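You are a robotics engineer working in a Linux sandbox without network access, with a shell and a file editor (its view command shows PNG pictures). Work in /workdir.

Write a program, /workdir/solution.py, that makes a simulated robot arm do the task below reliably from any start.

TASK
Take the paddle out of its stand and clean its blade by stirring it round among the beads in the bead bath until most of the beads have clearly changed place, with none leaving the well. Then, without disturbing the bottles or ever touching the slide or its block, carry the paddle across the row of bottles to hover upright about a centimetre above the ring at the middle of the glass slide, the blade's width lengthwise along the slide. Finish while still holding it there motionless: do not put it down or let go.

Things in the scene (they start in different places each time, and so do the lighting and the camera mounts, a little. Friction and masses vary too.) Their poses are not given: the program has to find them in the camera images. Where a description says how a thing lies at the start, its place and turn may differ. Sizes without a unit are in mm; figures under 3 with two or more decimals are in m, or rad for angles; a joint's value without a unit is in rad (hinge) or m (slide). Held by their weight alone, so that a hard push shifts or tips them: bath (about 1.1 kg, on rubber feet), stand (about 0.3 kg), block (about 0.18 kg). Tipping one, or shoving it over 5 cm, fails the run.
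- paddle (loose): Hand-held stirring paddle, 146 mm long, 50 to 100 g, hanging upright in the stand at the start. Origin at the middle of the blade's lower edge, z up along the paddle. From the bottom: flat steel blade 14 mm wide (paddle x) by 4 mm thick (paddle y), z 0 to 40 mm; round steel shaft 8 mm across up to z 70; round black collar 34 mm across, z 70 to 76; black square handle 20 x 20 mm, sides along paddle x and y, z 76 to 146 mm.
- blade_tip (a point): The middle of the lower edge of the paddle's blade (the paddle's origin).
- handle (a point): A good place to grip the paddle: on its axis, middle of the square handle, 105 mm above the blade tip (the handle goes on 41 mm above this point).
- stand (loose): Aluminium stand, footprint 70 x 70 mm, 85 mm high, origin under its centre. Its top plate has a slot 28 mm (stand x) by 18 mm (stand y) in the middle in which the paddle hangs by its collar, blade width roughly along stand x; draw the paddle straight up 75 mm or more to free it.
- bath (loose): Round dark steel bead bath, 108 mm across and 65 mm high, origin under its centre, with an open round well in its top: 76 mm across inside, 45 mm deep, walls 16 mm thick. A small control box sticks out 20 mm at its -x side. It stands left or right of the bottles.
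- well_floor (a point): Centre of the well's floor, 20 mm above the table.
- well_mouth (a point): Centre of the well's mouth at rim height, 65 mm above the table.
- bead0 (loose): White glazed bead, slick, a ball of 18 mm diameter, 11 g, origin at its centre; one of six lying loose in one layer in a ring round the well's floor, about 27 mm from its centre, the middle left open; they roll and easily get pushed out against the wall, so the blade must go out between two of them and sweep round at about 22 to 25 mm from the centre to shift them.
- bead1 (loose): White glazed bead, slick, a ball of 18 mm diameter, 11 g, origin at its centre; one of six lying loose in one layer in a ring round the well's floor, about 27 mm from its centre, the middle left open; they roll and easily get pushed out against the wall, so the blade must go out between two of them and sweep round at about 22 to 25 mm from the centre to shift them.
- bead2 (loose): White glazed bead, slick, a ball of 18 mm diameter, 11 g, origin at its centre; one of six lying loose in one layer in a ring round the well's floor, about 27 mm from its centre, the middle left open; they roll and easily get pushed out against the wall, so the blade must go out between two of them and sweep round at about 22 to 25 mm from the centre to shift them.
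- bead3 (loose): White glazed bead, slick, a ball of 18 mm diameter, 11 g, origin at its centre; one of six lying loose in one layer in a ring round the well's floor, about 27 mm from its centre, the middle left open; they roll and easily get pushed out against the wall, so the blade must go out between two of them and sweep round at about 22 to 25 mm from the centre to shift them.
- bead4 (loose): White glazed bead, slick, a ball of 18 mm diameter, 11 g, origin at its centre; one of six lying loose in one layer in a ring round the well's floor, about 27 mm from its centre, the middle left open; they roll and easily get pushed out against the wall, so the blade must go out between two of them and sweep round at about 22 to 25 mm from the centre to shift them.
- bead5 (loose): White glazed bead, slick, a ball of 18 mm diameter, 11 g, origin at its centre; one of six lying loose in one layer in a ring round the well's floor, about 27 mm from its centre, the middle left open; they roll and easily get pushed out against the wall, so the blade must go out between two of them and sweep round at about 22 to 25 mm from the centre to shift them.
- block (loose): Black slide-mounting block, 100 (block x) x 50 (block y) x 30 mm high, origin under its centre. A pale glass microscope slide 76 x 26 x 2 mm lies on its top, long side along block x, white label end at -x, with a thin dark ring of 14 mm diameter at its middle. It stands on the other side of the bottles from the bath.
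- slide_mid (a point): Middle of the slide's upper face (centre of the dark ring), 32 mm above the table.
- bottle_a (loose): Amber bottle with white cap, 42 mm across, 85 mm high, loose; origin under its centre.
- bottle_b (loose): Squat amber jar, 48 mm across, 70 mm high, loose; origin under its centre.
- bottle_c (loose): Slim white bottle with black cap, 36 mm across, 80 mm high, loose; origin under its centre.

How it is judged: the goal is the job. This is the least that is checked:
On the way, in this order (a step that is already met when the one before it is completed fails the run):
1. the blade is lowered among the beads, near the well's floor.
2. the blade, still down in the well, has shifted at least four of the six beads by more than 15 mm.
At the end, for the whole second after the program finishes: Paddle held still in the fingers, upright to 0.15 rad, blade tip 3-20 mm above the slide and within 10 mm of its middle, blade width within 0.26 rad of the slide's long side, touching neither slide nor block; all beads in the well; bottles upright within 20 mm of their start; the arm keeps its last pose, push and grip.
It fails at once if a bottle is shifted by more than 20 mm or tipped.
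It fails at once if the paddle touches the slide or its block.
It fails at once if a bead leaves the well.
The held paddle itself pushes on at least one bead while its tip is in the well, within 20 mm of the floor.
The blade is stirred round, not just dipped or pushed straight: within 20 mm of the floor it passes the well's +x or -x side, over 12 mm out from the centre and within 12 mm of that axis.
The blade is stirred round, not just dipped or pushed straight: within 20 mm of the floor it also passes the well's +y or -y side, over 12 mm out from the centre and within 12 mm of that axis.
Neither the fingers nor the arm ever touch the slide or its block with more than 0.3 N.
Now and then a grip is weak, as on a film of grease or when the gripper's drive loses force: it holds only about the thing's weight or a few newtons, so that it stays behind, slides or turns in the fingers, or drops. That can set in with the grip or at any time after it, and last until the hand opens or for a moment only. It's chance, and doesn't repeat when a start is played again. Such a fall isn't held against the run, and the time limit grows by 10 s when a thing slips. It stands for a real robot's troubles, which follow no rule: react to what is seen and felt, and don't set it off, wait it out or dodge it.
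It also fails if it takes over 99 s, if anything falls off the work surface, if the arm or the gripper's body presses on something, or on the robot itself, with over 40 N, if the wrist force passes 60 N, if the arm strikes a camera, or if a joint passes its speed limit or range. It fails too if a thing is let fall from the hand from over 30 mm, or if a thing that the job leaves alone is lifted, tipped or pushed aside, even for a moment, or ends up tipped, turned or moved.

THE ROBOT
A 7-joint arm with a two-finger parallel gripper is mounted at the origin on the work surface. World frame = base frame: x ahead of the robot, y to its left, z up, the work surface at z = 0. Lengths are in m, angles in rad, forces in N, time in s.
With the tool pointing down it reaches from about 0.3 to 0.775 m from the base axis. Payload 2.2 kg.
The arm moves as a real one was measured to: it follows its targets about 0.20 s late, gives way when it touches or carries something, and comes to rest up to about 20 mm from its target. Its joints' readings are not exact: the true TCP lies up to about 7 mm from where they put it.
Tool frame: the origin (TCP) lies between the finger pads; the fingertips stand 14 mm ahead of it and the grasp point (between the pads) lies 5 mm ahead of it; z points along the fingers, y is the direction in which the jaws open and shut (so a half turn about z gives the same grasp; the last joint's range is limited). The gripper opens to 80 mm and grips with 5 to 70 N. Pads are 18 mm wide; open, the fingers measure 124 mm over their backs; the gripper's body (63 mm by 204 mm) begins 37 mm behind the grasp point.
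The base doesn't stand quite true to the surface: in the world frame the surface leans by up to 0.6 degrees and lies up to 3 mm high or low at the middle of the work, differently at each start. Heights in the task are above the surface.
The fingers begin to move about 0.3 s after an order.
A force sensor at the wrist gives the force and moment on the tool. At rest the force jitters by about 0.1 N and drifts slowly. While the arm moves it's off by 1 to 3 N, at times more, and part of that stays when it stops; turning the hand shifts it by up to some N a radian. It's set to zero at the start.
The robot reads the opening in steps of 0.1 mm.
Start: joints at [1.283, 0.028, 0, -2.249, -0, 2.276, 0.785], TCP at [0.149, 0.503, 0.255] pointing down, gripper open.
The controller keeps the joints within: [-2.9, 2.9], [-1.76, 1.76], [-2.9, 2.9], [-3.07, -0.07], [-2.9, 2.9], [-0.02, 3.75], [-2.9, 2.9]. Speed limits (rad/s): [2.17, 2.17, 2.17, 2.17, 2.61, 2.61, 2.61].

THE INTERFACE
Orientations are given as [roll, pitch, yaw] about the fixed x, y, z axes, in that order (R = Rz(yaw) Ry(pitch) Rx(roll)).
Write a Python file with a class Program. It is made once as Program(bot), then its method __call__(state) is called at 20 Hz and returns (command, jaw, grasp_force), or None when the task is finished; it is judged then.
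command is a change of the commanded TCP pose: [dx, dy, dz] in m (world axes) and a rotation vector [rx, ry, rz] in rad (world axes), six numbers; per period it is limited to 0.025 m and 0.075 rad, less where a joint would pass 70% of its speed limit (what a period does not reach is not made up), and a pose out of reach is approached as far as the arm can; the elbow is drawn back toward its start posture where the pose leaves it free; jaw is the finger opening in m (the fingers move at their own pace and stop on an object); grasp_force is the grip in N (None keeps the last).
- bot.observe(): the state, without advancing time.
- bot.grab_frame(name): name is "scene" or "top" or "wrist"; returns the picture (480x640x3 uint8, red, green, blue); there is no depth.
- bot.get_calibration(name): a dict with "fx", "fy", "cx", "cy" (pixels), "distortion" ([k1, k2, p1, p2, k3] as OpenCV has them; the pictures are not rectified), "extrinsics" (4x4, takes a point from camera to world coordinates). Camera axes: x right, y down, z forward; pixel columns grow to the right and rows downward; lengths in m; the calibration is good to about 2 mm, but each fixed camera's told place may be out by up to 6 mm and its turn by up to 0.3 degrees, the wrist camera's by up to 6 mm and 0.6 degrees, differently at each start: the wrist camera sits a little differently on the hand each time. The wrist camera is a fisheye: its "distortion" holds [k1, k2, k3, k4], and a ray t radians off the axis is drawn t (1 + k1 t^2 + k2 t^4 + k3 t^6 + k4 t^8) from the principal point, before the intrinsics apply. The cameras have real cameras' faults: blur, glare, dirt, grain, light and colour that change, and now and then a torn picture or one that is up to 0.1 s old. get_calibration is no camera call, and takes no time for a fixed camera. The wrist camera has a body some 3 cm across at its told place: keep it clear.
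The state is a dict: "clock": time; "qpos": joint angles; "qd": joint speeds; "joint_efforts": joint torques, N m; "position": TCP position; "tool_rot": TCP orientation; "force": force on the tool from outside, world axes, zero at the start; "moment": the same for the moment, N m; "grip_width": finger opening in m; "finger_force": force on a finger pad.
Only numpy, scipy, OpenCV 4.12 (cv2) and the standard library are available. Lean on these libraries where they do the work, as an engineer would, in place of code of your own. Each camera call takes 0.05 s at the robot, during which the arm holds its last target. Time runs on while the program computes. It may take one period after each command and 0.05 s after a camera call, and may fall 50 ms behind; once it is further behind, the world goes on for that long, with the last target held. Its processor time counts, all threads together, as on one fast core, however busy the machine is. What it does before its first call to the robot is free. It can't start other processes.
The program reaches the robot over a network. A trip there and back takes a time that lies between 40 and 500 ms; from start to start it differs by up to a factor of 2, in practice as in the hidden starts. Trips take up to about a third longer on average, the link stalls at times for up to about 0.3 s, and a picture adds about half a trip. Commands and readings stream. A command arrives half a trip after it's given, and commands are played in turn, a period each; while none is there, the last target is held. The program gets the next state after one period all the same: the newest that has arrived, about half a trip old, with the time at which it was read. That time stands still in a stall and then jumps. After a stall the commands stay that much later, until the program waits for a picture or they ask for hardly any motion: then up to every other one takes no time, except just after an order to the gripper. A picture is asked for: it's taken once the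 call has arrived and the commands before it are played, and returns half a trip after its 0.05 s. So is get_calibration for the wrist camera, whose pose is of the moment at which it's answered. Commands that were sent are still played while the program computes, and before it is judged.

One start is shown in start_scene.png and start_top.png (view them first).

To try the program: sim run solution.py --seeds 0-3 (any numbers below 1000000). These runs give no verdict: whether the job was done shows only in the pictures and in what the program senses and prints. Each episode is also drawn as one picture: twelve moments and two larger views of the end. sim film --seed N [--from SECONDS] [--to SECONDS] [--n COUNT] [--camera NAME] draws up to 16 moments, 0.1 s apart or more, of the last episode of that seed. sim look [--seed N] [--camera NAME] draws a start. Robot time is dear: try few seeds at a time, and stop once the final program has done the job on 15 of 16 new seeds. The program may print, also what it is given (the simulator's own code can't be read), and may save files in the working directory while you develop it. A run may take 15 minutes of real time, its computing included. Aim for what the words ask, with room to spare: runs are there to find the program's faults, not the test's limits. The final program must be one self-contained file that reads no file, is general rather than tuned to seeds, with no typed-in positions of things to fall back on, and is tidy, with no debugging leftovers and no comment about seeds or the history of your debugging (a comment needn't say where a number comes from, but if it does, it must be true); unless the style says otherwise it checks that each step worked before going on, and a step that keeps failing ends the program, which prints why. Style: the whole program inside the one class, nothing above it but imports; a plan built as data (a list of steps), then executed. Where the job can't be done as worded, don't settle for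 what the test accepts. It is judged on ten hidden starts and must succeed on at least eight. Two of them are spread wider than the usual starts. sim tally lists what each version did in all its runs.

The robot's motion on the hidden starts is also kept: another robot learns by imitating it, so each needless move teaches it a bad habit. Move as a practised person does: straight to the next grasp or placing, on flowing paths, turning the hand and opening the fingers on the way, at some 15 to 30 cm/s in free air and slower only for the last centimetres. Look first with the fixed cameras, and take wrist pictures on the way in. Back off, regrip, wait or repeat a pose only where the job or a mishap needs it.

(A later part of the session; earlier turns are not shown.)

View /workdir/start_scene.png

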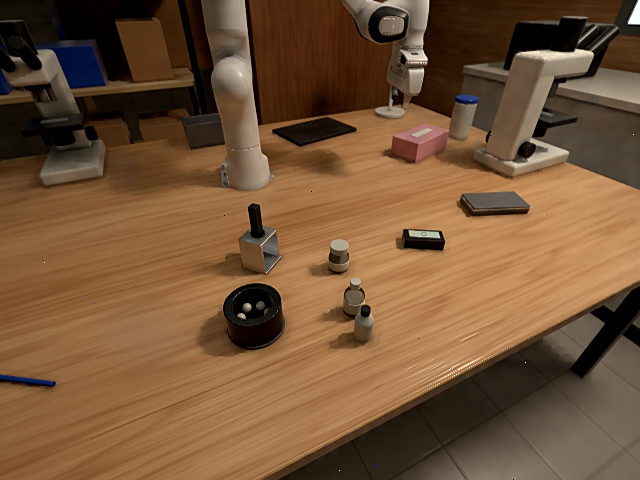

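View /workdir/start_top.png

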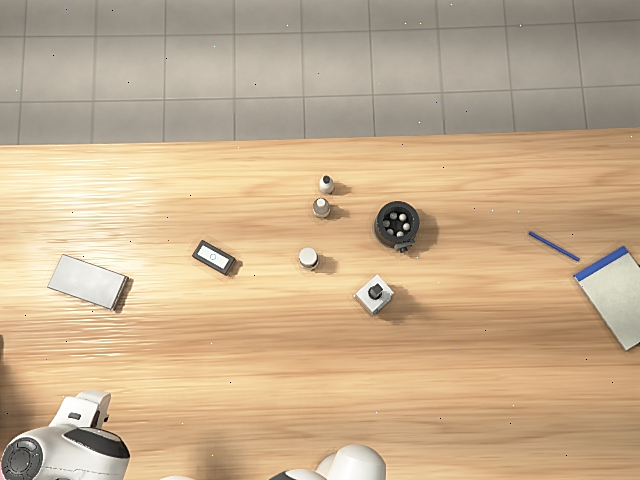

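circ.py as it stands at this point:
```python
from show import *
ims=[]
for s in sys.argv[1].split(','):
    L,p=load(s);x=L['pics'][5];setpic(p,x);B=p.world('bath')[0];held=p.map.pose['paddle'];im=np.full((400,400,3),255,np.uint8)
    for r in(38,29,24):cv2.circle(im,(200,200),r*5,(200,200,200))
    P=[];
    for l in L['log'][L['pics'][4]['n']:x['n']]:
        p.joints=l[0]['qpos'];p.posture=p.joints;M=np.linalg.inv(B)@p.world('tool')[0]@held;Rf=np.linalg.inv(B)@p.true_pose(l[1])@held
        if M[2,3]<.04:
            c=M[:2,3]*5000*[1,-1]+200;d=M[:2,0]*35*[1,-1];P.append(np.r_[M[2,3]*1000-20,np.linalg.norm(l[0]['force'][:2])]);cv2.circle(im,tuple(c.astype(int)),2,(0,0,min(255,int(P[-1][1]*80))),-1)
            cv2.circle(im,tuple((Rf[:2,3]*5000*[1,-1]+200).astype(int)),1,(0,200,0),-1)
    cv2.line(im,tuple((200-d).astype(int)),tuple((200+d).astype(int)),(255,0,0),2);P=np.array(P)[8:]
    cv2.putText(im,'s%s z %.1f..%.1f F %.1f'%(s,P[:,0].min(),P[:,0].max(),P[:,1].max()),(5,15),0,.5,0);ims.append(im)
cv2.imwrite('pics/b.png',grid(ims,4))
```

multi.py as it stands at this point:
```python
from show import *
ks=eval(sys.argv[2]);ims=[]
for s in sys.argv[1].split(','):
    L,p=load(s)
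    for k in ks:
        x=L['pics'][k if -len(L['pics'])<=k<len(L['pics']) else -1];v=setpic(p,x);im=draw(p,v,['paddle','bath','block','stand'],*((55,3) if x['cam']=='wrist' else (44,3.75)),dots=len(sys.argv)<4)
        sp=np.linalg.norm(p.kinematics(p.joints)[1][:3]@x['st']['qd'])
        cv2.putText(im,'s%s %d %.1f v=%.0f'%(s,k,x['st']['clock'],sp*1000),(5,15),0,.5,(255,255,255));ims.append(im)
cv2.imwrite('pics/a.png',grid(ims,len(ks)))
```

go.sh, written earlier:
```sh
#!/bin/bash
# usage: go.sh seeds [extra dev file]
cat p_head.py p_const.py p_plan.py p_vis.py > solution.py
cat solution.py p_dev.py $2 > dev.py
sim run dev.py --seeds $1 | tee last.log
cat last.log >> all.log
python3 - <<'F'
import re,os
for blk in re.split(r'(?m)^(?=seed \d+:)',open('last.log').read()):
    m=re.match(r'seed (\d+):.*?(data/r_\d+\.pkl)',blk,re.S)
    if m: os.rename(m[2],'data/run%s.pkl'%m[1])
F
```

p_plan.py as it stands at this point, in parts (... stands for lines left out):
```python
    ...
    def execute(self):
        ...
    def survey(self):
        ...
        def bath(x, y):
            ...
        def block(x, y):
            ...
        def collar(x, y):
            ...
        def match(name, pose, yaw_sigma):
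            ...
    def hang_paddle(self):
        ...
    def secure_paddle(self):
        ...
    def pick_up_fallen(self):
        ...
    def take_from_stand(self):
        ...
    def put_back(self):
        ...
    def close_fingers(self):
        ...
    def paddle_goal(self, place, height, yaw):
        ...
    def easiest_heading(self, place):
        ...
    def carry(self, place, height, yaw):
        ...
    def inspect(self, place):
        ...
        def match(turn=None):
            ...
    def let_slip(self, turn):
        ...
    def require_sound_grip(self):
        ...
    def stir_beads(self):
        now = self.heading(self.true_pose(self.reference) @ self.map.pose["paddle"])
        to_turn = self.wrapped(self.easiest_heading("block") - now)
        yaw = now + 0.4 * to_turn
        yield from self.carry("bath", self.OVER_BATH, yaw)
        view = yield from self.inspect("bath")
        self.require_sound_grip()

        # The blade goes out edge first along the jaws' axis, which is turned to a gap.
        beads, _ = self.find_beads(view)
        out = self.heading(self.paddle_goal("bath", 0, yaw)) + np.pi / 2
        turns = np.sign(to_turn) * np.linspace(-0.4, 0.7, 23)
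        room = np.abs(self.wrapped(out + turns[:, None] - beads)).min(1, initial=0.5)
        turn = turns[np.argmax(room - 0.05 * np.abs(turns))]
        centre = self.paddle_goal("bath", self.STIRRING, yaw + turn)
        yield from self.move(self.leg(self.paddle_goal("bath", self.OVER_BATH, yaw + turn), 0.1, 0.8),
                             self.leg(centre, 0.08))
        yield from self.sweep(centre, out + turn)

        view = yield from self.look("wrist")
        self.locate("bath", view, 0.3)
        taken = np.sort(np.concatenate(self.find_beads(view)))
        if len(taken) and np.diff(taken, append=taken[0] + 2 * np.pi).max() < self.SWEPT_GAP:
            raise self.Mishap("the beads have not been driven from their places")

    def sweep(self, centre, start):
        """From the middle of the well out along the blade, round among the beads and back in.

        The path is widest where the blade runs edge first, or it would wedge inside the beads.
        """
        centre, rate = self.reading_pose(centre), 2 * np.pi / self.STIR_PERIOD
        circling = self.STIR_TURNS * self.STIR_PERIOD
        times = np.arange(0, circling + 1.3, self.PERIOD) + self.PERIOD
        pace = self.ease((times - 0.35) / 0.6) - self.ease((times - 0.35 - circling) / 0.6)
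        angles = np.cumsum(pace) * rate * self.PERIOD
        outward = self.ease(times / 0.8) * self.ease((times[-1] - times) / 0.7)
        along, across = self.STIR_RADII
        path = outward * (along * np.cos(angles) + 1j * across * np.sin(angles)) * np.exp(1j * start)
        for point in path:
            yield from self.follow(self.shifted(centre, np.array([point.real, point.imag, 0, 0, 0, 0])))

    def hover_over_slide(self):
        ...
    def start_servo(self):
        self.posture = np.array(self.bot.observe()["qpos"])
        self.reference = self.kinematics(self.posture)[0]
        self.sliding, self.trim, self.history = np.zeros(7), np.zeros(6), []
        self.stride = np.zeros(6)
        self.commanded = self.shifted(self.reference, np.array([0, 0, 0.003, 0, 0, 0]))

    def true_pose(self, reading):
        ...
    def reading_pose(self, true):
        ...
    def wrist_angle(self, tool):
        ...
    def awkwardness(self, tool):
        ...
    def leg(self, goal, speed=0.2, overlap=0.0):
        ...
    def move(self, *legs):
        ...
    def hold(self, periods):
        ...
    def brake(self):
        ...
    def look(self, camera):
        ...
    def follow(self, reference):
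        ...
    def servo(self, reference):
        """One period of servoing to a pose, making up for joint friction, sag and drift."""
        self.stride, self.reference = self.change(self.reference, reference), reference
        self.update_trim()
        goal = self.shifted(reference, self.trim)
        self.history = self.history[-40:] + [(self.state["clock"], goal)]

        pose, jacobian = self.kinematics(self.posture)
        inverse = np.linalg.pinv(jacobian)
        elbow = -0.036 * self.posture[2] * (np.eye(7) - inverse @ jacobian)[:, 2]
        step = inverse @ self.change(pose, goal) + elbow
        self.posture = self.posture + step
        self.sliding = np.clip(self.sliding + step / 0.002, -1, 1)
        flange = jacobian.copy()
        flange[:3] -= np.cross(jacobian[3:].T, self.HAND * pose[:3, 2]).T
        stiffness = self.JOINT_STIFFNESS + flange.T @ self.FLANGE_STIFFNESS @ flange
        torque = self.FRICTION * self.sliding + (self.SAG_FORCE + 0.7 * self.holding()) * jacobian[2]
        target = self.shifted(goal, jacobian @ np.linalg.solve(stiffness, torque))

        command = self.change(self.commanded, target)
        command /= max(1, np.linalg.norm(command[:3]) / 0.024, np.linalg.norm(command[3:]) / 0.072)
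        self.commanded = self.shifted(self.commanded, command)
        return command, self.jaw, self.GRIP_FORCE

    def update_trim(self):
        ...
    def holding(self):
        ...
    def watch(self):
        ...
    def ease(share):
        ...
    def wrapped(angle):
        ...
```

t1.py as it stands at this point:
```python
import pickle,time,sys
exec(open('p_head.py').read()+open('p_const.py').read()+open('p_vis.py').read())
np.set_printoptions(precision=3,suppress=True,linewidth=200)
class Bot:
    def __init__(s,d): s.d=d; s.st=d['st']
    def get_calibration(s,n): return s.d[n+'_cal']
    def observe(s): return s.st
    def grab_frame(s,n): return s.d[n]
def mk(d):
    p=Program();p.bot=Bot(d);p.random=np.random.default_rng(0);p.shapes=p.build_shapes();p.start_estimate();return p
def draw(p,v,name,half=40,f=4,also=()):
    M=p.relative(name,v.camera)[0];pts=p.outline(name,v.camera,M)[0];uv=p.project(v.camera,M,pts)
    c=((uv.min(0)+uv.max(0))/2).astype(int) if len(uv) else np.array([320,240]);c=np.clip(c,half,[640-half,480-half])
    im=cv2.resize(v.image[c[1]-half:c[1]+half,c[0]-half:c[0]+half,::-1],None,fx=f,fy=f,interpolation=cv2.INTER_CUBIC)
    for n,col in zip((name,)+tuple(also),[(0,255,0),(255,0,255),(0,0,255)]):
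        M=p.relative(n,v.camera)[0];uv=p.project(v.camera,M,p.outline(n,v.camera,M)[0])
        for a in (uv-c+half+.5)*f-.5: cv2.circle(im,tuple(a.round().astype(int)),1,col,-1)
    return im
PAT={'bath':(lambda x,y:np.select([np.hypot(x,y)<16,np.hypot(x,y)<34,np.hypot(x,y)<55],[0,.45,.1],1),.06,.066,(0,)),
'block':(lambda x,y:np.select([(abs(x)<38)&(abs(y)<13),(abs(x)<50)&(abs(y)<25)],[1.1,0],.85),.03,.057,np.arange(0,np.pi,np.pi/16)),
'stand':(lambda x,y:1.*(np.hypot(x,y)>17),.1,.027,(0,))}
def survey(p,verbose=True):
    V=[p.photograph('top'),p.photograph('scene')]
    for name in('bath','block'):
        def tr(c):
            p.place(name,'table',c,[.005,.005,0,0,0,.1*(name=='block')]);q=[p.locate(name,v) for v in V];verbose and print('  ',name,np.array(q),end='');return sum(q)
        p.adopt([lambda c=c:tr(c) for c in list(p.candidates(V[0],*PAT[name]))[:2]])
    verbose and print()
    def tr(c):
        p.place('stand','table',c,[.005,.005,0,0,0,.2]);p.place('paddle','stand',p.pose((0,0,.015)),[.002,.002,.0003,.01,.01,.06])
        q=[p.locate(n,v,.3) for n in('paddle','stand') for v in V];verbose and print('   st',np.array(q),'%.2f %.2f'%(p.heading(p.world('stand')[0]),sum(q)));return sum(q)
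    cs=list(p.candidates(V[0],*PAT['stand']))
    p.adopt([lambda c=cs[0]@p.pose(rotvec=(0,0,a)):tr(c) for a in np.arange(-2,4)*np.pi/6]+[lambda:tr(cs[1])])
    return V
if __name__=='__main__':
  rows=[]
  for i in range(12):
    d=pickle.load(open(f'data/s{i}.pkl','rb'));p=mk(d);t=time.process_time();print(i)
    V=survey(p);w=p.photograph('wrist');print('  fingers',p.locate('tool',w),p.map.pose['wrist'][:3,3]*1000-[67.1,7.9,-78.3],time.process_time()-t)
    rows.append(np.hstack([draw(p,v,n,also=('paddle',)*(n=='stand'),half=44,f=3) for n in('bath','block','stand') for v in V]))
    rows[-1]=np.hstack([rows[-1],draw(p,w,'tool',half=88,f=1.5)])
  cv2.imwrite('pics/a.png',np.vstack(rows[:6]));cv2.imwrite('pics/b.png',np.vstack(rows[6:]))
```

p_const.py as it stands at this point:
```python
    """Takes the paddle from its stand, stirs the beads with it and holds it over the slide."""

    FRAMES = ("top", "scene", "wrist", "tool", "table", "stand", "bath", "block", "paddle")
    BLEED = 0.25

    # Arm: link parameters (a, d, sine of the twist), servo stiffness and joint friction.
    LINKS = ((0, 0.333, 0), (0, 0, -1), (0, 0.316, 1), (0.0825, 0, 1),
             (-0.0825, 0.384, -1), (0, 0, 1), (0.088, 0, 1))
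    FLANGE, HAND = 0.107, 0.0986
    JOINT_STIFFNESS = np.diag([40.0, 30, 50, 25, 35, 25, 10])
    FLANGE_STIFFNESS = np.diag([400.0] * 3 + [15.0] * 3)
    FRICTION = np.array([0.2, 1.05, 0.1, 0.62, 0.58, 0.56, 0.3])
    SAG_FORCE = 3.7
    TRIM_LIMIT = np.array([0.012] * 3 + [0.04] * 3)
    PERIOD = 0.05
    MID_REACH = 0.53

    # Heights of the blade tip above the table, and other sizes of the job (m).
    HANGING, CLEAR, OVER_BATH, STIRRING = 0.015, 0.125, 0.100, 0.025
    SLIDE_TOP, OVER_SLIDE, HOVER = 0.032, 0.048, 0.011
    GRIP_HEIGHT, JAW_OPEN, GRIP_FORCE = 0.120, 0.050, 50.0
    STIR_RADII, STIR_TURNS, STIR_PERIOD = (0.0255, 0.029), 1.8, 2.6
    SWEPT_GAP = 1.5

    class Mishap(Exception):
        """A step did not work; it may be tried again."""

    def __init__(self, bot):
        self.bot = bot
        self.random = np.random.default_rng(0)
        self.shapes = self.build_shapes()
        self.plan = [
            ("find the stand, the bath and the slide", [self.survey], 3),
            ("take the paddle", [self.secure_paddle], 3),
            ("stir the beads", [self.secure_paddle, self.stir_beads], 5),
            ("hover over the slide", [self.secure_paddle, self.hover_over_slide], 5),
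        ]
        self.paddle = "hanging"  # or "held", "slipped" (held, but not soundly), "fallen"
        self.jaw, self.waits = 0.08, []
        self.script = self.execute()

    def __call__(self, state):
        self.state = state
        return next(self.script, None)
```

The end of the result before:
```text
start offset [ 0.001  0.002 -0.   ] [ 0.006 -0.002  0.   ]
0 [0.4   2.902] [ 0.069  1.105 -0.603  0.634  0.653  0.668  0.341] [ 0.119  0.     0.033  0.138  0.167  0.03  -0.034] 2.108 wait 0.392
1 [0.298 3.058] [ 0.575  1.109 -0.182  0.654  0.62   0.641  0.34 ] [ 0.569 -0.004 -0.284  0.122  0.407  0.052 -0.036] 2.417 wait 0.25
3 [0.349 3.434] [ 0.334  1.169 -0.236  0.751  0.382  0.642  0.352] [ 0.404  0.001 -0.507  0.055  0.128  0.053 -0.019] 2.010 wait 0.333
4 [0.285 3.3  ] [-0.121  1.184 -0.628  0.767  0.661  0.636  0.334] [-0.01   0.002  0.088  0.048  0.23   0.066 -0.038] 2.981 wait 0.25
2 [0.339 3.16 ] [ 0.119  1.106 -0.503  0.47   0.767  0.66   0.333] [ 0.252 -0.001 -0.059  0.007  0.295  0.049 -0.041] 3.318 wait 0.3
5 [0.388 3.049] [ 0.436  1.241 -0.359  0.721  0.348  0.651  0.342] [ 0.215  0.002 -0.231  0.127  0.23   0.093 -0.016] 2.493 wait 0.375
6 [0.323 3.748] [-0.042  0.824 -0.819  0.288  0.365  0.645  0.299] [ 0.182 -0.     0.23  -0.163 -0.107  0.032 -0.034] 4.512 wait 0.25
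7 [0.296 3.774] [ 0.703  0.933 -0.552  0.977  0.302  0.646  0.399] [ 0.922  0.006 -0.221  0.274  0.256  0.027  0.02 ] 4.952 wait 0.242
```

```bash
cd /workdir; python3 - <<'E'
s=open('p_plan.py').read()
s=s.replace("circling + 1.3","circling + 1.5").replace("times - 0.35","times - 0.55")
s=s.replace("self.shifted(self.reference, np.array([0, 0, 0.003, 0, 0, 0]))","self.kinematics(self.posture + self.START_SAG)[0]")
s=s.replace("torque = self.FRICTION * self.sliding + (self.SAG_FORCE + 0.7 * self.holding()) * jacobian[2]","weight = self.SAG_FORCE + 0.7 * self.holding()\n        torque = self.FRICTION * self.sliding + self.TORQUE_BIAS + weight * jacobian[2]")
open('p_plan.py','w').write(s)
s=open('p_const.py').read()
s=s.replace("[0.2, 1.05, 0.1, 0.62, 0.58, 0.56, 0.3])","[0.25, 1.1, 0.1, 0.66, 0.62, 0.62, 0.32])\n    TORQUE_BIAS = np.array([0, 0, 0, 0.08, 0.22, 0.05, -0.03])\n    START_SAG = np.array([0, -0.001, 0, 0.0055, 0, 0, 0])").replace("3.7","3.3").replace("0.100, 0.025","0.100, 0.0255")
open('p_const.py','w').write(s)
E
cat > brief.sh <<'E'
grep -E "^seed.*ran|^seed.*:|peaks|FINAL| s, [a-z]|Giving|Error|beads|Traceback" | cut -c1-190
E
./go.sh 8-15 | bash brief.sh; python3 circ.py 8,9,10,11,12,13,14,15
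```

View /workdir/pics/b.png

```text
seed 8: ran (24.46 s, 0.29 s of it while the program computed)
  peaks (forces smoothed over 0.04 s; joint_speed as a share of its limit): {'wrist_N': 2.63, 'joint_speed': 0.56}
       beads [ 42. 102. 157. 222. 342.] gap 1.13
       beads [146. 191. 326.] gap 3.14
    FINAL [-1.18  0.11 41.66  0.   -0.    0.  ] t 22.4083
seed 9: ran (23.33 s, 0.38 s of it while the program computed)
  peaks (forces smoothed over 0.04 s; joint_speed as a share of its limit): {'wrist_N': 4.29, 'joint_speed': 0.4}
       beads [  0.  50. 105. 160. 230. 300.] gap 1.22
       beads [ 85. 140. 175. 215.] gap 2.09
    FINAL [ 0.73  0.76 42.45  0.    0.   -3.14] t 21.2583
seed 10: ran (23.69 s, 0.35 s of it while the program computed)
  peaks (forces smoothed over 0.04 s; joint_speed as a share of its limit): {'wrist_N': 3.63, 'joint_speed': 0.36}
       beads [ 11.  66. 121. 191. 311.] gap 1.22
       beads [ 36. 146. 191. 316. 346.] gap 1.92
    FINAL [ 0.21  3.52 42.07 -0.01 -0.03  3.14] t 21.7
seed 11: ran (24.92 s, 0.34 s of it while the program computed)
  peaks (forces smoothed over 0.04 s; joint_speed as a share of its limit): {'wrist_N': 5.37, 'joint_speed': 0.57}
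       beads [ 17.  82. 147. 207. 322.] gap 1.13
       beads [135. 185. 340.] gap 2.71
    FINAL [-1.62  0.78 42.08  0.   -0.   -0.  ] t 22.6667
seed 12: ran (24.52 s, 0.42 s of it while the program computed)
  peaks (forces smoothed over 0.04 s; joint_speed as a share of its limit): {'wrist_N': 3.61, 'joint_speed': 0.31}
       beads [ 57. 112. 172. 227. 297. 357.] gap 1.05
       beads [137. 182.] gap 3.14
    FINAL [-0.33  0.2  41.22  0.    0.    0.  ] t 22.2667
seed 13: ran (24.89 s, 0.58 s of it while the program computed)
  peaks (forces smoothed over 0.04 s; joint_speed as a share of its limit): {'wrist_N': 4.59, 'joint_speed': 0.55}
       beads [  6.  56. 116. 171. 231. 301.] gap 1.13
       beads [ 86. 146. 196. 336.] gap 1.92
    FINAL [ 0.58  0.11 47.75 -0.   -0.    0.  ] t 22.2417
seed 14: ran (24.92 s, 0.9 s of it while the program computed)
  peaks (forces smoothed over 0.04 s; joint_speed as a share of its limit): {'wrist_N': 2.44, 'joint_speed': 0.39}
       beads [ 12.  72. 132. 182. 242. 307.] gap 1.13
       beads [139. 184. 354.] gap 2.53
    FINAL [ 0.38  0.82 41.77  0.   -0.    0.  ] t 22.675
seed 15: ran (24.27 s, 0.67 s of it while the program computed)
  peaks (forces smoothed over 0.04 s; joint_speed as a share of its limit): {'wrist_N': 4.02, 'joint_speed': 0.58}
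       beads [  4.  54. 129. 209. 314.] gap 1.40
       beads [151. 191. 321. 356.] gap 2.71
    FINAL [-0.48 -0.36 41.65  0.    0.    0.  ] t 22.0583
seed 8 drawn, picture: /workdir/pics/film_30_8.png
seed 9 drawn, picture: /workdir/pics/film_30_9.png
seed 10 drawn, picture: /workdir/pics/film_30_10.png
seed 11 drawn, picture: /workdir/pics/film_30_11.png
seed 12 drawn, picture: /workdir/pics/film_30_12.png
seed 13 drawn, picture: /workdir/pics/film_30_13.png
seed 14 drawn, picture: /workdir/pics/film_30_14.png
seed 15 drawn, picture: /workdir/pics/film_30_15.png
```

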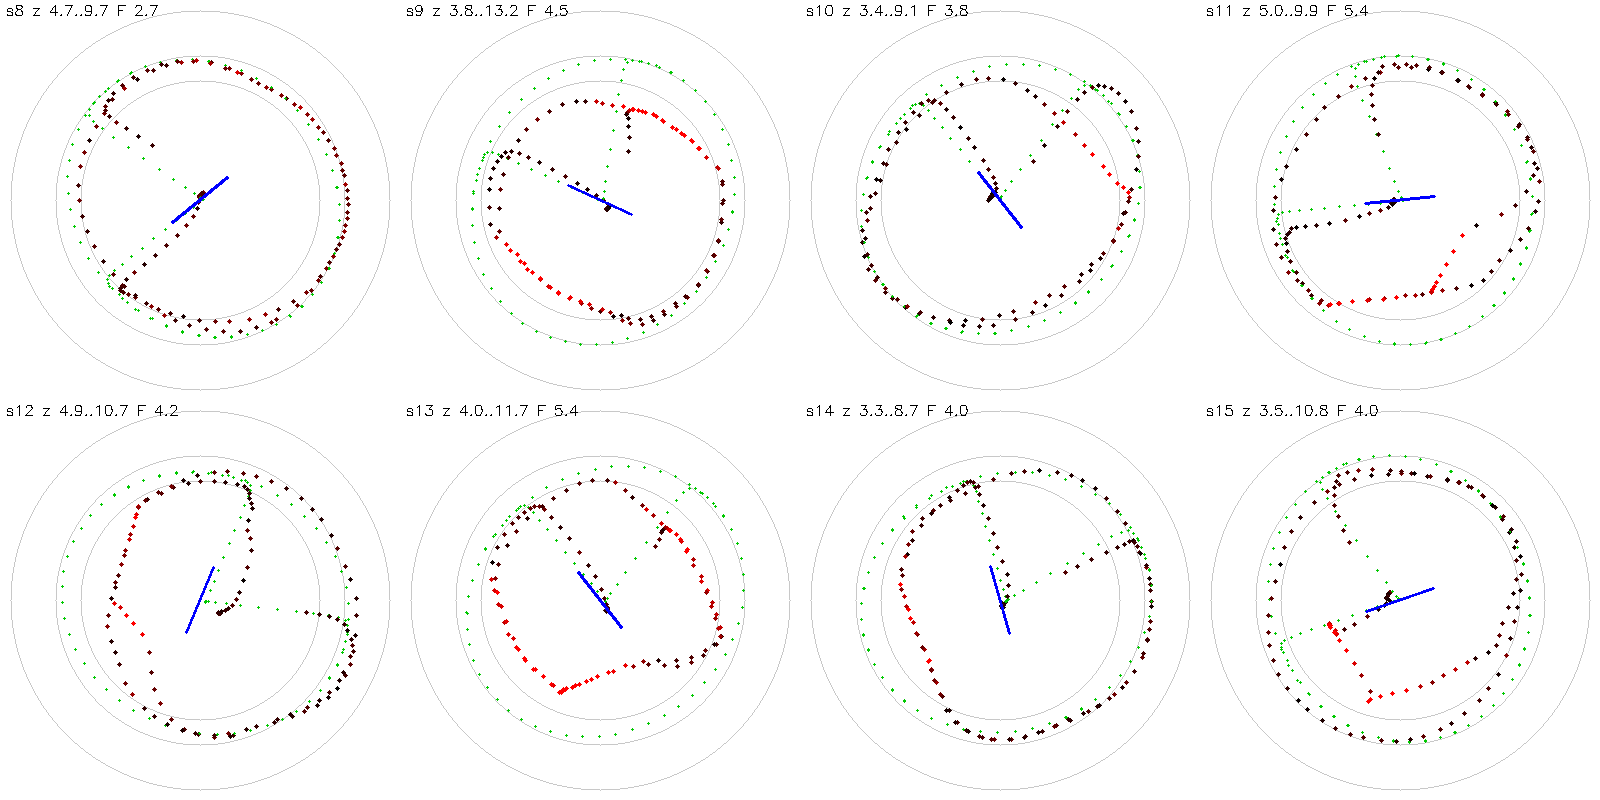

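```bash
cd /workdir; grep -E "^seed.*ran|adopt.*True \[" last.log | cut -c1-100; sim film --seed 13 --from 10.5 --to 17.5 --n 16 --camera wrist
python3 - <<'E'
s=open('p_plan.py').read()
s=s.replace('''        along, across = self.STIR_RADII
        path = outward * (along * np.cos(angles) + 1j * across * np.sin(angles)) * np.exp(1j * start)
''','''        least, most = self.STIR_RADII
        radii = least + (most - least) * np.sin(angles + 0.45) ** 2
        path = outward * radii * np.exp(1j * (start + angles))
''').replace("The path is widest where the blade runs edge first, or it would wedge inside the beads.","The beads press the soft arm inward, so the path asked for is wider than the one made,\n        most of all where the blade's face slants outward and would pin a bead to the wall.")
open('p_plan.py','w').write(s)
E
sed -i 's/(0.0255, 0.029)/(0.026, 0.031)/; s/0.050, 50.0/0.050, 65.0/' p_const.py
./go.sh 9,11,13,15 | bash brief.sh; python3 circ.py 9,11,13,15
```

View /workdir/pics/b.png

```text
seed 8: ran (24.46 s, 0.29 s of it while the program computed)
       adopt [0.62 0.6 ] True [ 0.6  0.7 -1.1  0.7 -2.5 -6.1]
       adopt [0.62 0.58] True [-0.7  0.   0.1  0.5 -2.1  3.5]
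       adopt [0.59 0.57] True [-0.1 -0.1  0.1  0.6  0.1  0.3]
seed 9: ran (23.33 s, 0.38 s of it while the program computed)
       adopt [0.59 0.51] True [-0.4 -0.8 -0.8 -0.6 -3.6 -4.3]
       adopt [0.66 0.63] True [ 0.1 -0.2 -0.2  3.1  0.4 -0.2]
       adopt [0.61 0.59] True [ 0.  -0.   0.   0.9  0.4 -0.1]
seed 10: ran (23.69 s, 0.35 s of it while the program computed)
       adopt [0.61 0.59] True [ 0.7 -1.  -0.5  1.3  7.9 -0.7]
       adopt [0.68 0.66] True [-0.4  0.1 -0.3 -0.7 -2.   0.4]
       adopt [0.62 0.64] True [ -2.1  -0.3  -0.2   1.  -19.7   2.4]
seed 11: ran (24.92 s, 0.34 s of it while the program computed)
       adopt [0.64 0.63] True [ 0.5 -0.5  0.   1.1  2.7  0.3]
       adopt [0.53 0.54] True [ 0.5  0.5 -0.2 -2.2  3.1  1.2]
       adopt [0.46 0.47] True [-0.2  0.   0.3 -0.5 -0.4  1.6]
seed 12: ran (24.52 s, 0.42 s of it while the program computed)
       adopt [0.56 0.46] True [-0.2  0.3 -0.7 -1.2  5.5 -0.1]
       adopt [0.59 0.56] True [ 0.1 -0.3 -0.   2.7  2.3 -0.1]
       adopt [0.53 0.51] True [ 0.1 -0.  -0.1  0.6  0.1  1.1]
seed 13: ran (24.89 s, 0.58 s of it while the program computed)
       adopt [0.57 0.56] True [-0.9 -0.3 -0.6 -2.3 -5.2 -1.6]
       adopt [0.63 0.59] True [-0.1 -0.   0.1  0.7  2.1 -2. ]
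       adopt [0.6  0.56] True [ 0.   0.  -0.1  0.2  0.3  0.6]
seed 14: ran (24.92 s, 0.9 s of it while the program computed)
       adopt [0.45 0.38 0.31 0.41] True [-0.1 -0.1 -0.5  1.4  5.3  6.2]
       adopt [0.45 0.42 0.2  0.33] True [ 0.2 -0.1  0.   1.   3.  -1.5]
       adopt [0.4  0.4  0.15 0.39] True [ 0.1 -0.   0.1  0.5  1.8 -2.8]
seed 15: ran (24.27 s, 0.67 s of it while the program computed)
       adopt [0.56 0.55] True [ 1.8  0.4 -0.6 -0.9  6.8  5.1]
       adopt [0.56 0.55] True [-1.4 -0.   0.1  0.1 -1.  -3.1]
       adopt [0.56 0.55] True [-0.3 -0.1  0.2  0.6 -0.2 -0.5]
picture: /workdir/pics/part_0_13.png
seed 9: ran (23.5 s, 0.57 s of it while the program computed)
  peaks (forces smoothed over 0.04 s; joint_speed as a share of its limit): {'wrist_N': 4.17, 'joint_speed': 0.4}
       beads [  0.  50. 105. 160. 230. 300.] gap 1.22
       beads [144. 174. 204.] gap 3.14
    FINAL [ 0.38  0.89 42.44 -0.    0.   -3.14] t 21.4
seed 11: ran (25.15 s, 0.57 s of it while the program computed)
  peaks (forces smoothed over 0.04 s; joint_speed as a share of its limit): {'wrist_N': 1.86, 'joint_speed': 0.57}
       beads [ 17.  82. 147. 207. 322.] gap 1.13
       beads [140. 180. 210. 345.] gap 2.71
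    FINAL [-1.52  1.04 42.17  0.   -0.   -0.  ] t 22.875
seed 13: ran (24.52 s, 0.35 s of it while the program computed)
  peaks (forces smoothed over 0.04 s; joint_speed as a share of its limit): {'wrist_N': 4.32, 'joint_speed': 0.55}
       beads [  6.  56. 116. 171. 231. 301.] gap 1.13
       beads [141. 171. 201. 326.] gap 3.05
    FINAL [-0.06  0.44 44.55 -0.    0.    0.  ] t 22.1
seed 15: ran (23.92 s, 0.31 s of it while the program computed)
  peaks (forces smoothed over 0.04 s; joint_speed as a share of its limit): {'wrist_N': 5.0, 'joint_speed': 0.58}
       beads [  4.  54. 129. 209. 314.] gap 1.40
       beads [151. 191. 351.] gap 2.79
    FINAL [-0.77 -0.83 41.7   0.    0.    0.  ] t 21.6833
seed 9 drawn, picture: /workdir/pics/film_34_9.png
seed 11 drawn, picture: /workdir/pics/film_34_11.png
seed 13 drawn, picture: /workdir/pics/film_34_13.png
seed 15 drawn, picture: /workdir/pics/film_34_15.png
```

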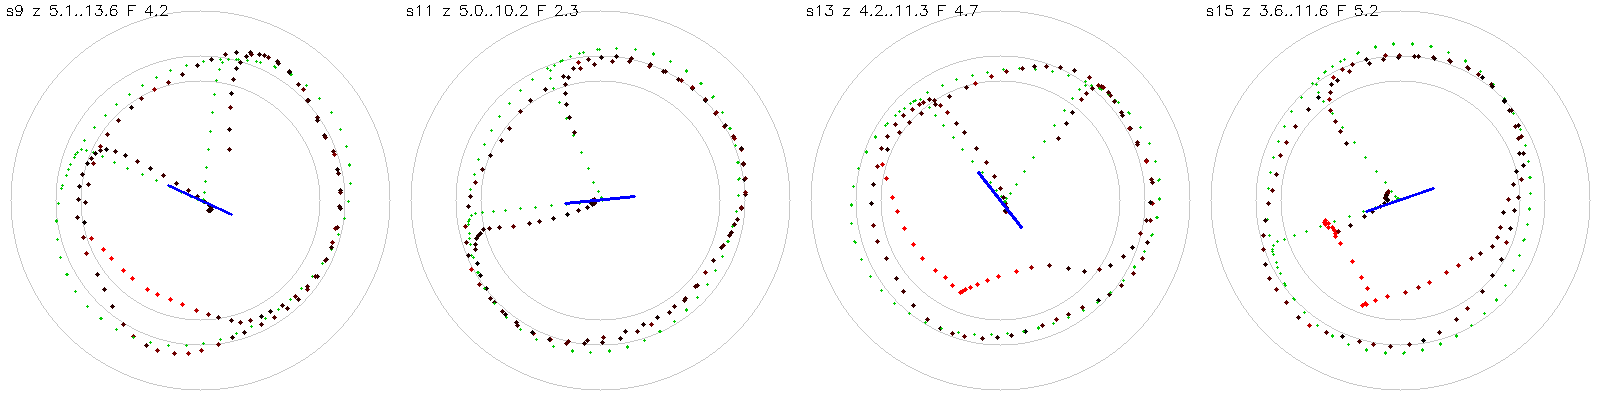

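```bash
cd /workdir; python3 multi.py 15,14,10 "[2,3,4,6,7]"
```

View /workdir/pics/a.png

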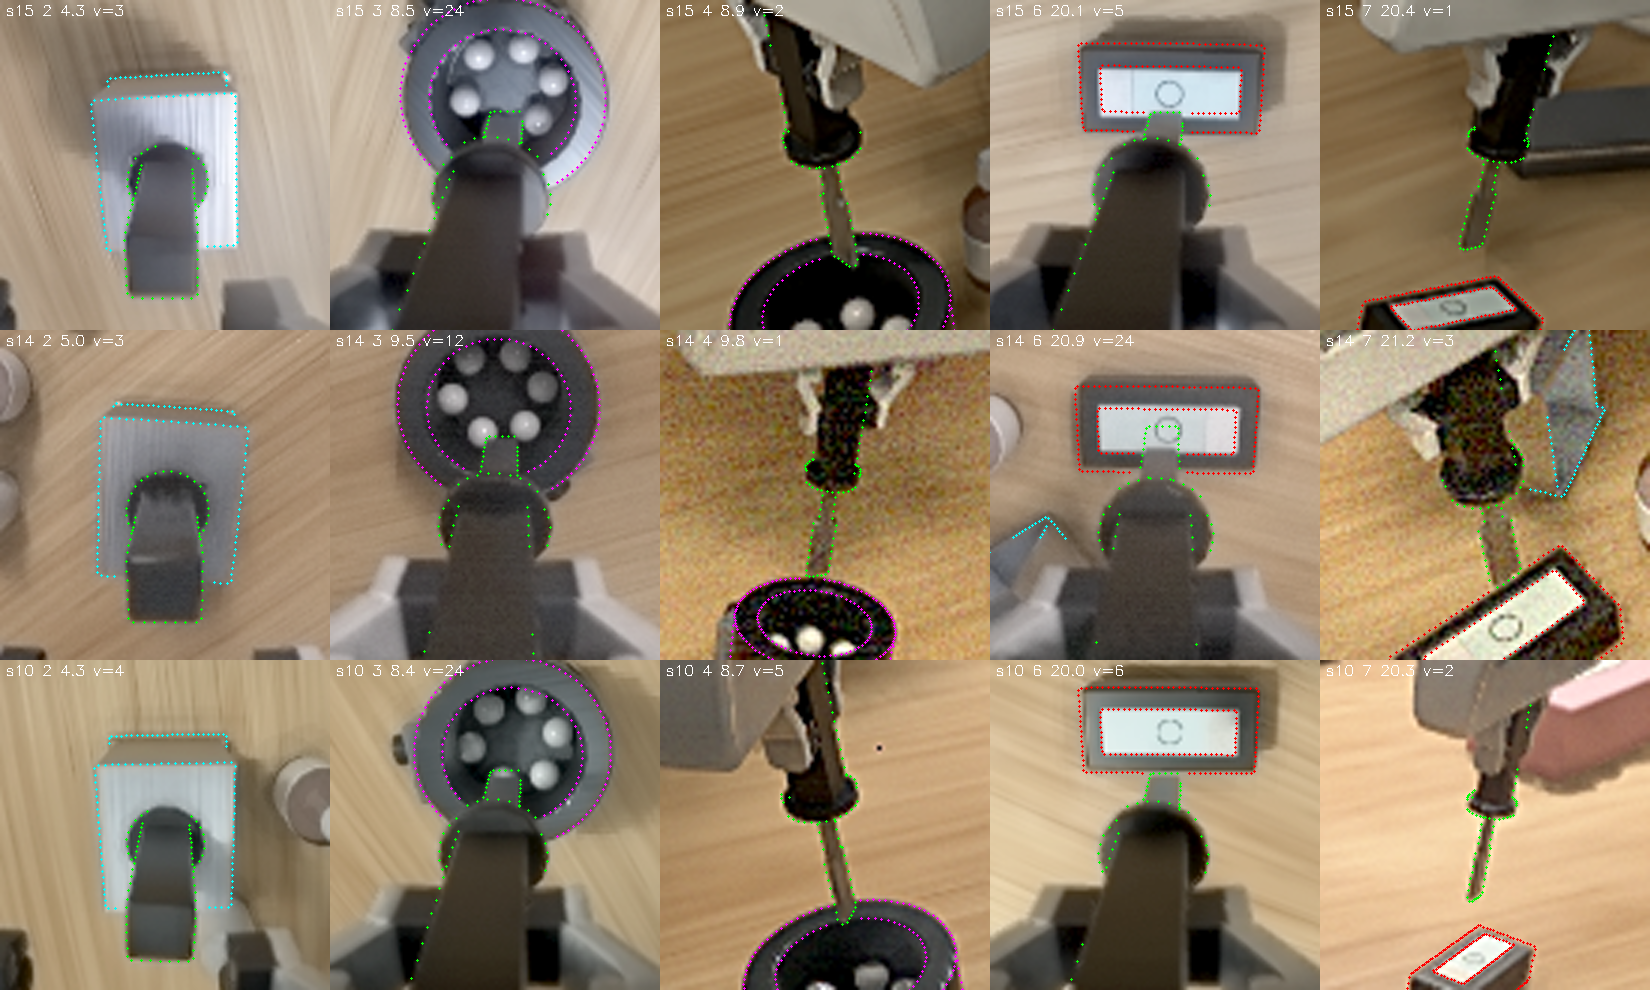

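```bash
cd /workdir; sim film --seed 15 --from 9.6 --to 12.6 --n 16 --camera wrist; python3 show.py 15; python3 -c "
import cv2,glob,os;f=max(glob.glob('pics/part_*_15.png'),key=os.path.getmtime);im=cv2.imread(f);print(im.shape)
import numpy as np
h,w=im.shape[0]//4,im.shape[1]//4
cv2.imwrite('pics/a.png',np.vstack([np.hstack([cv2.resize(im[i*h+int(.33*h):i*h+int(.6*h),j*w+int(.39*w):j*w+int(.6*w)],(380,360),interpolation=cv2.INTER_CUBIC) for j in range(4)]) for i in range(4)]))"
```

View /workdir/pics/a.png

View /workdir/pics/b.png

```text
picture: /workdir/pics/part_1_15.png
lag 0.4599999999999999
(900, 1200, 3)
```

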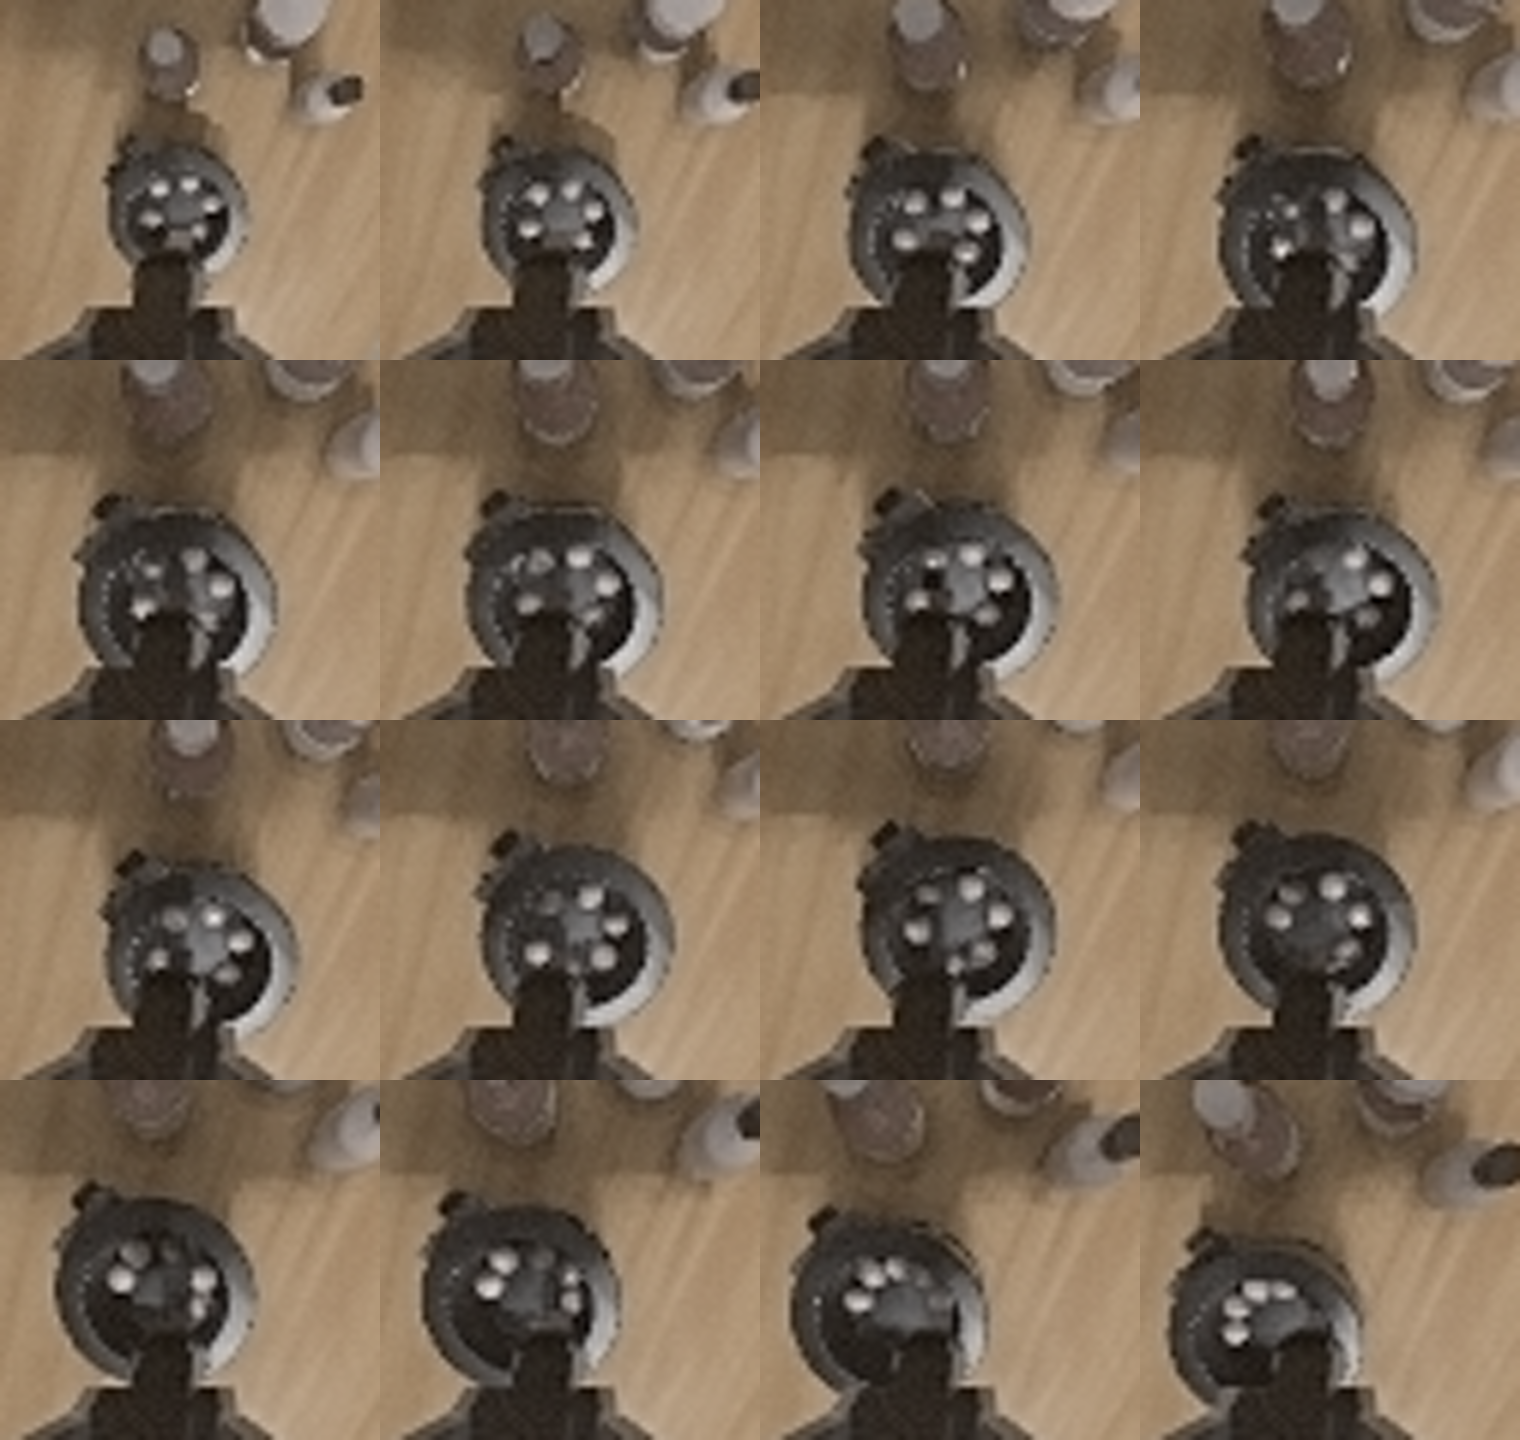

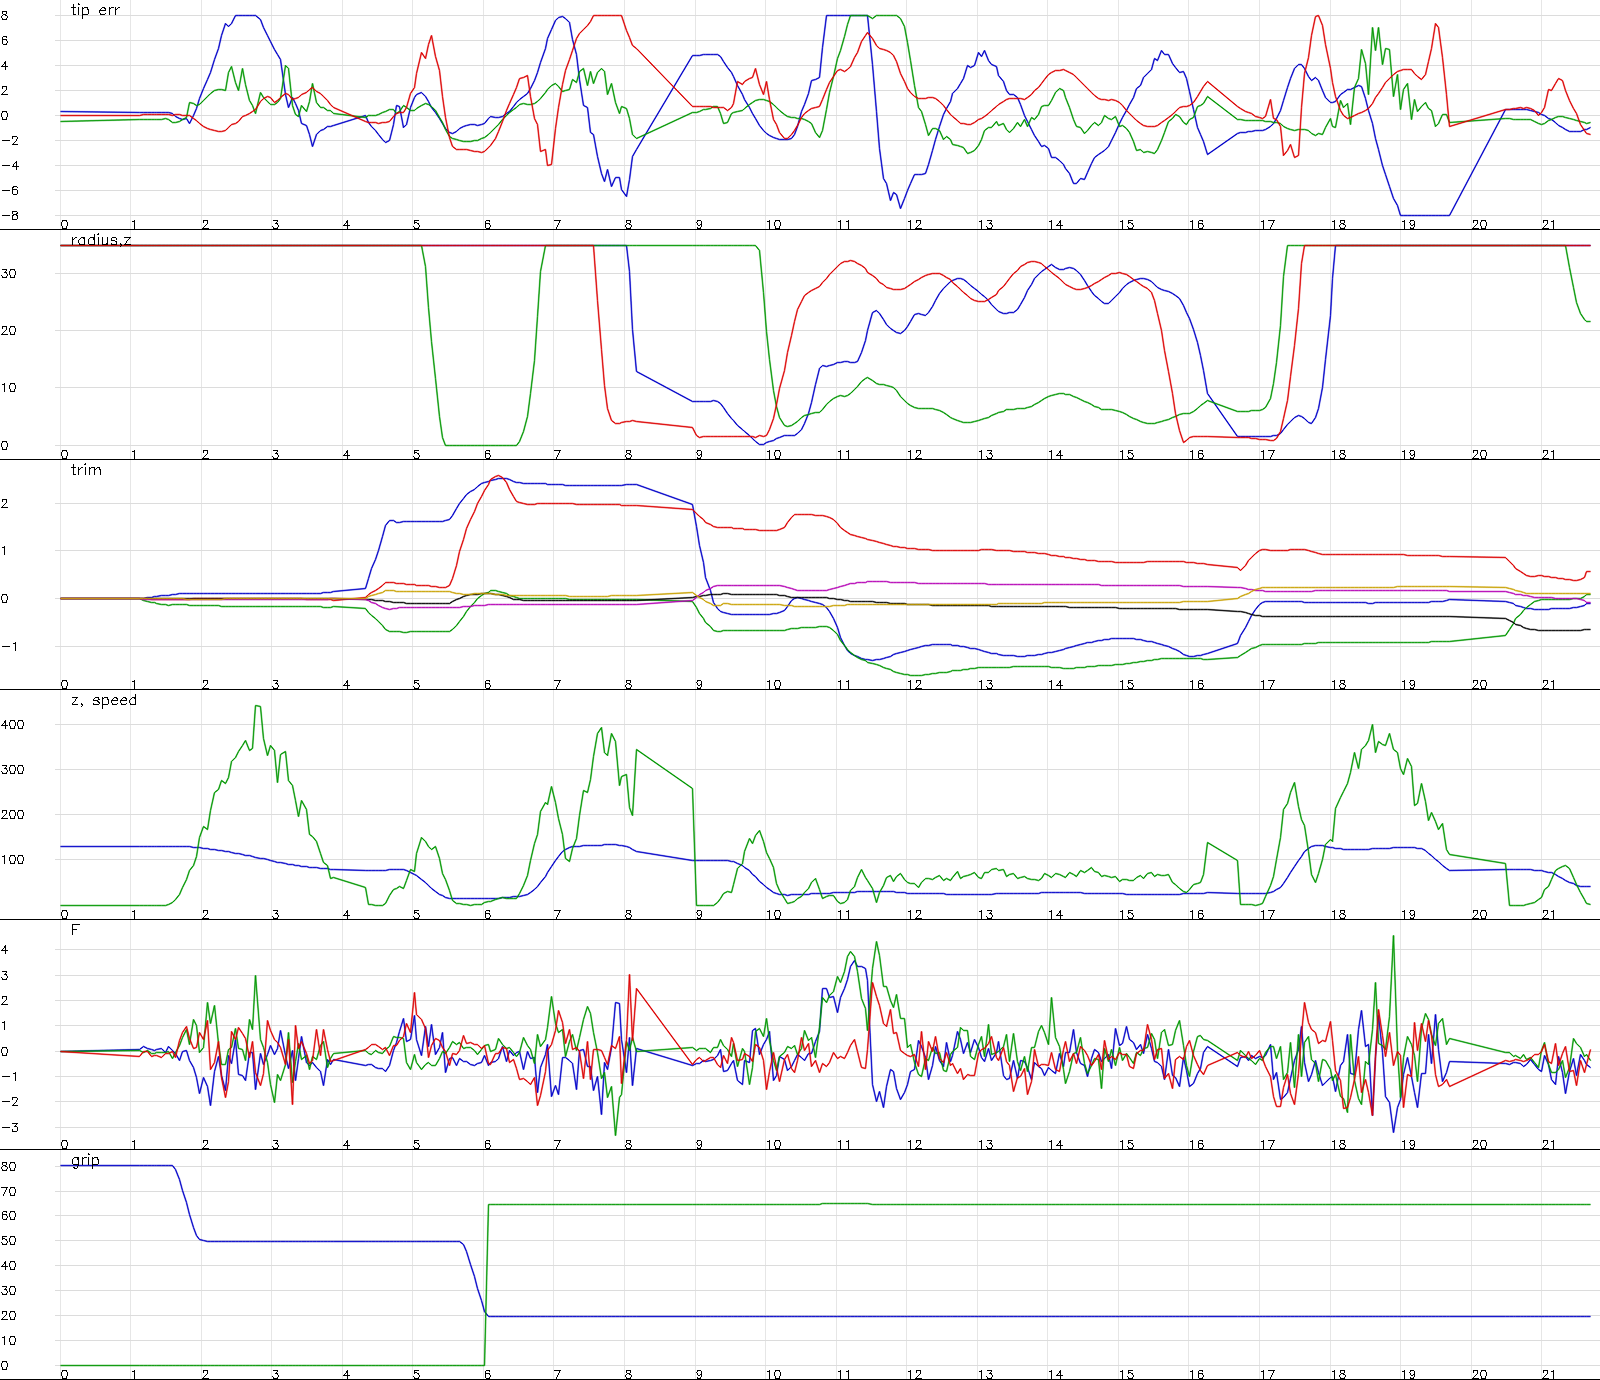

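```bash
cd /workdir; python3 - <<'E'
s=open('p_plan.py').read()
i=s.index("        turns = np.sign(to_turn)");j=s.index("        centre = self.paddle_goal(\"bath\", self.STIRRING")
s=s[:i]+'''        lead = 0.15 * np.sign(to_turn)
        turn = lead + np.angle(-np.exp(6j * (beads - out - lead)).sum()) / 6
'''+s[j:]
open('p_plan.py','w').write(s)
E
cat > emu.py <<'E'
Dev = Program
class Program(Dev):
    """Imitates a lost grip: (phase, ticks into it, ticks open, opening), chosen by the start."""
    def __init__(s,bot):
        super().__init__(bot); s.phase=None; s.count=0; s.done=set()
    def mark(s,n):
        if n not in s.done: s.done.add(n); s.phase=n; s.count=0
    def carry(s,place,*a):
        s.mark(place); return super().carry(place,*a)
    def sweep(s,*a):
        s.mark('sweep'); return super().sweep(*a)
    def __call__(s,st):
        r=super().__call__(st); s.count+=1
        if r is None: return r
        key=round(s.lenses['top']['extrinsics'][0,3],4)
        ph,at,n,w=CASES[key]
        if s.phase==ph and at<=s.count<at+n: return r[0],w,r[2]
        return r
E
cat > mkemu.py <<'E'
import pickle,sys
c=eval(sys.argv[1]);o={}
for s,v in c.items(): o[round(float(pickle.load(open(f'data/s{s}.pkl','rb'))['top_cal']['extrinsics'][0,3]),4)]=v
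open('emu_c.py','w').write(open('emu.py').read()+'CASES=%r\n'%o);print(','.join(map(str,c)))
E
./go.sh $(python3 mkemu.py "{0:('bath',1,12,.022),1:('sweep',40,14,.022),3:('block',25,8,.022),4:('bath',20,1,.0205)}") emu_c.py | bash brief.sh
```

```text
seed 0: ran (31.32 s, 0.53 s of it while the program computed)
  peaks (forces smoothed over 0.04 s; joint_speed as a share of its limit): {'wrist_N': 2.15, 'joint_speed': 0.45}
    7.4 s, stir the beads: the handle has left the fingers
       beads [ 42. 112. 182. 232. 297. 352.] gap 1.22
       beads [ 24. 144. 189. 334.] gap 2.09
    FINAL [ 0.13  2.06 41.69 -0.01 -0.01  3.14] t 28.7917
seed 1: ran (16.39 s, 0.4 s of it while the program computed)
  peaks (forces smoothed over 0.04 s; joint_speed as a share of its limit): {'wrist_N': 1.74, 'joint_speed': 0.56}
    Traceback (most recent call last):
    SystemError: fallen
       beads [ 13.  68. 123. 188. 313.] gap 1.13
    13.3 s, stir the beads: the handle has left the fingers
    Traceback (most recent call last):
    SystemError: fallen
    FINAL [ 409.68 -148.58   28.43    0.     -0.     -2.54] t 14.275
seed 3: ran (22.36 s, 0.4 s of it while the program computed)
  peaks (forces smoothed over 0.04 s; joint_speed as a share of its limit): {'wrist_N': 2.29, 'joint_speed': 0.51}
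    Traceback (most recent call last):
    SystemError: fallen
       beads [  9.  54. 109. 164. 234. 309.] gap 1.22
       beads [148. 208. 353.] gap 2.71
    18.9 s, hover over the slide: the handle has left the fingers
    Traceback (most recent call last):
    SystemError: fallen
    FINAL [287.67  84.6  127.56   0.     0.    -2.89] t 19.9417
seed 4: ran (45.74 s, 0.88 s of it while the program computed)
  peaks (forces smoothed over 0.04 s; joint_speed as a share of its limit): {'wrist_N': 7.11, 'joint_speed': 0.5}
    8.3 s, stir the beads: the paddle has slipped in the fingers
    19.3 s, stir the beads: the paddle has slipped in the fingers
       beads [ 10.  60. 125. 200. 315.] gap 1.31
       beads [145. 190. 340.] gap 2.88
    FINAL [-1.02 -0.28 42.27  0.    0.   -0.  ] t 43.8167
seed 0 drawn, picture: /workdir/pics/film_38_0.png
seed 1 drawn, picture: /workdir/pics/film_38_1.png
seed 3 drawn, picture: /workdir/pics/film_38_3.png
seed 4 drawn, picture: /workdir/pics/film_38_4.png
```

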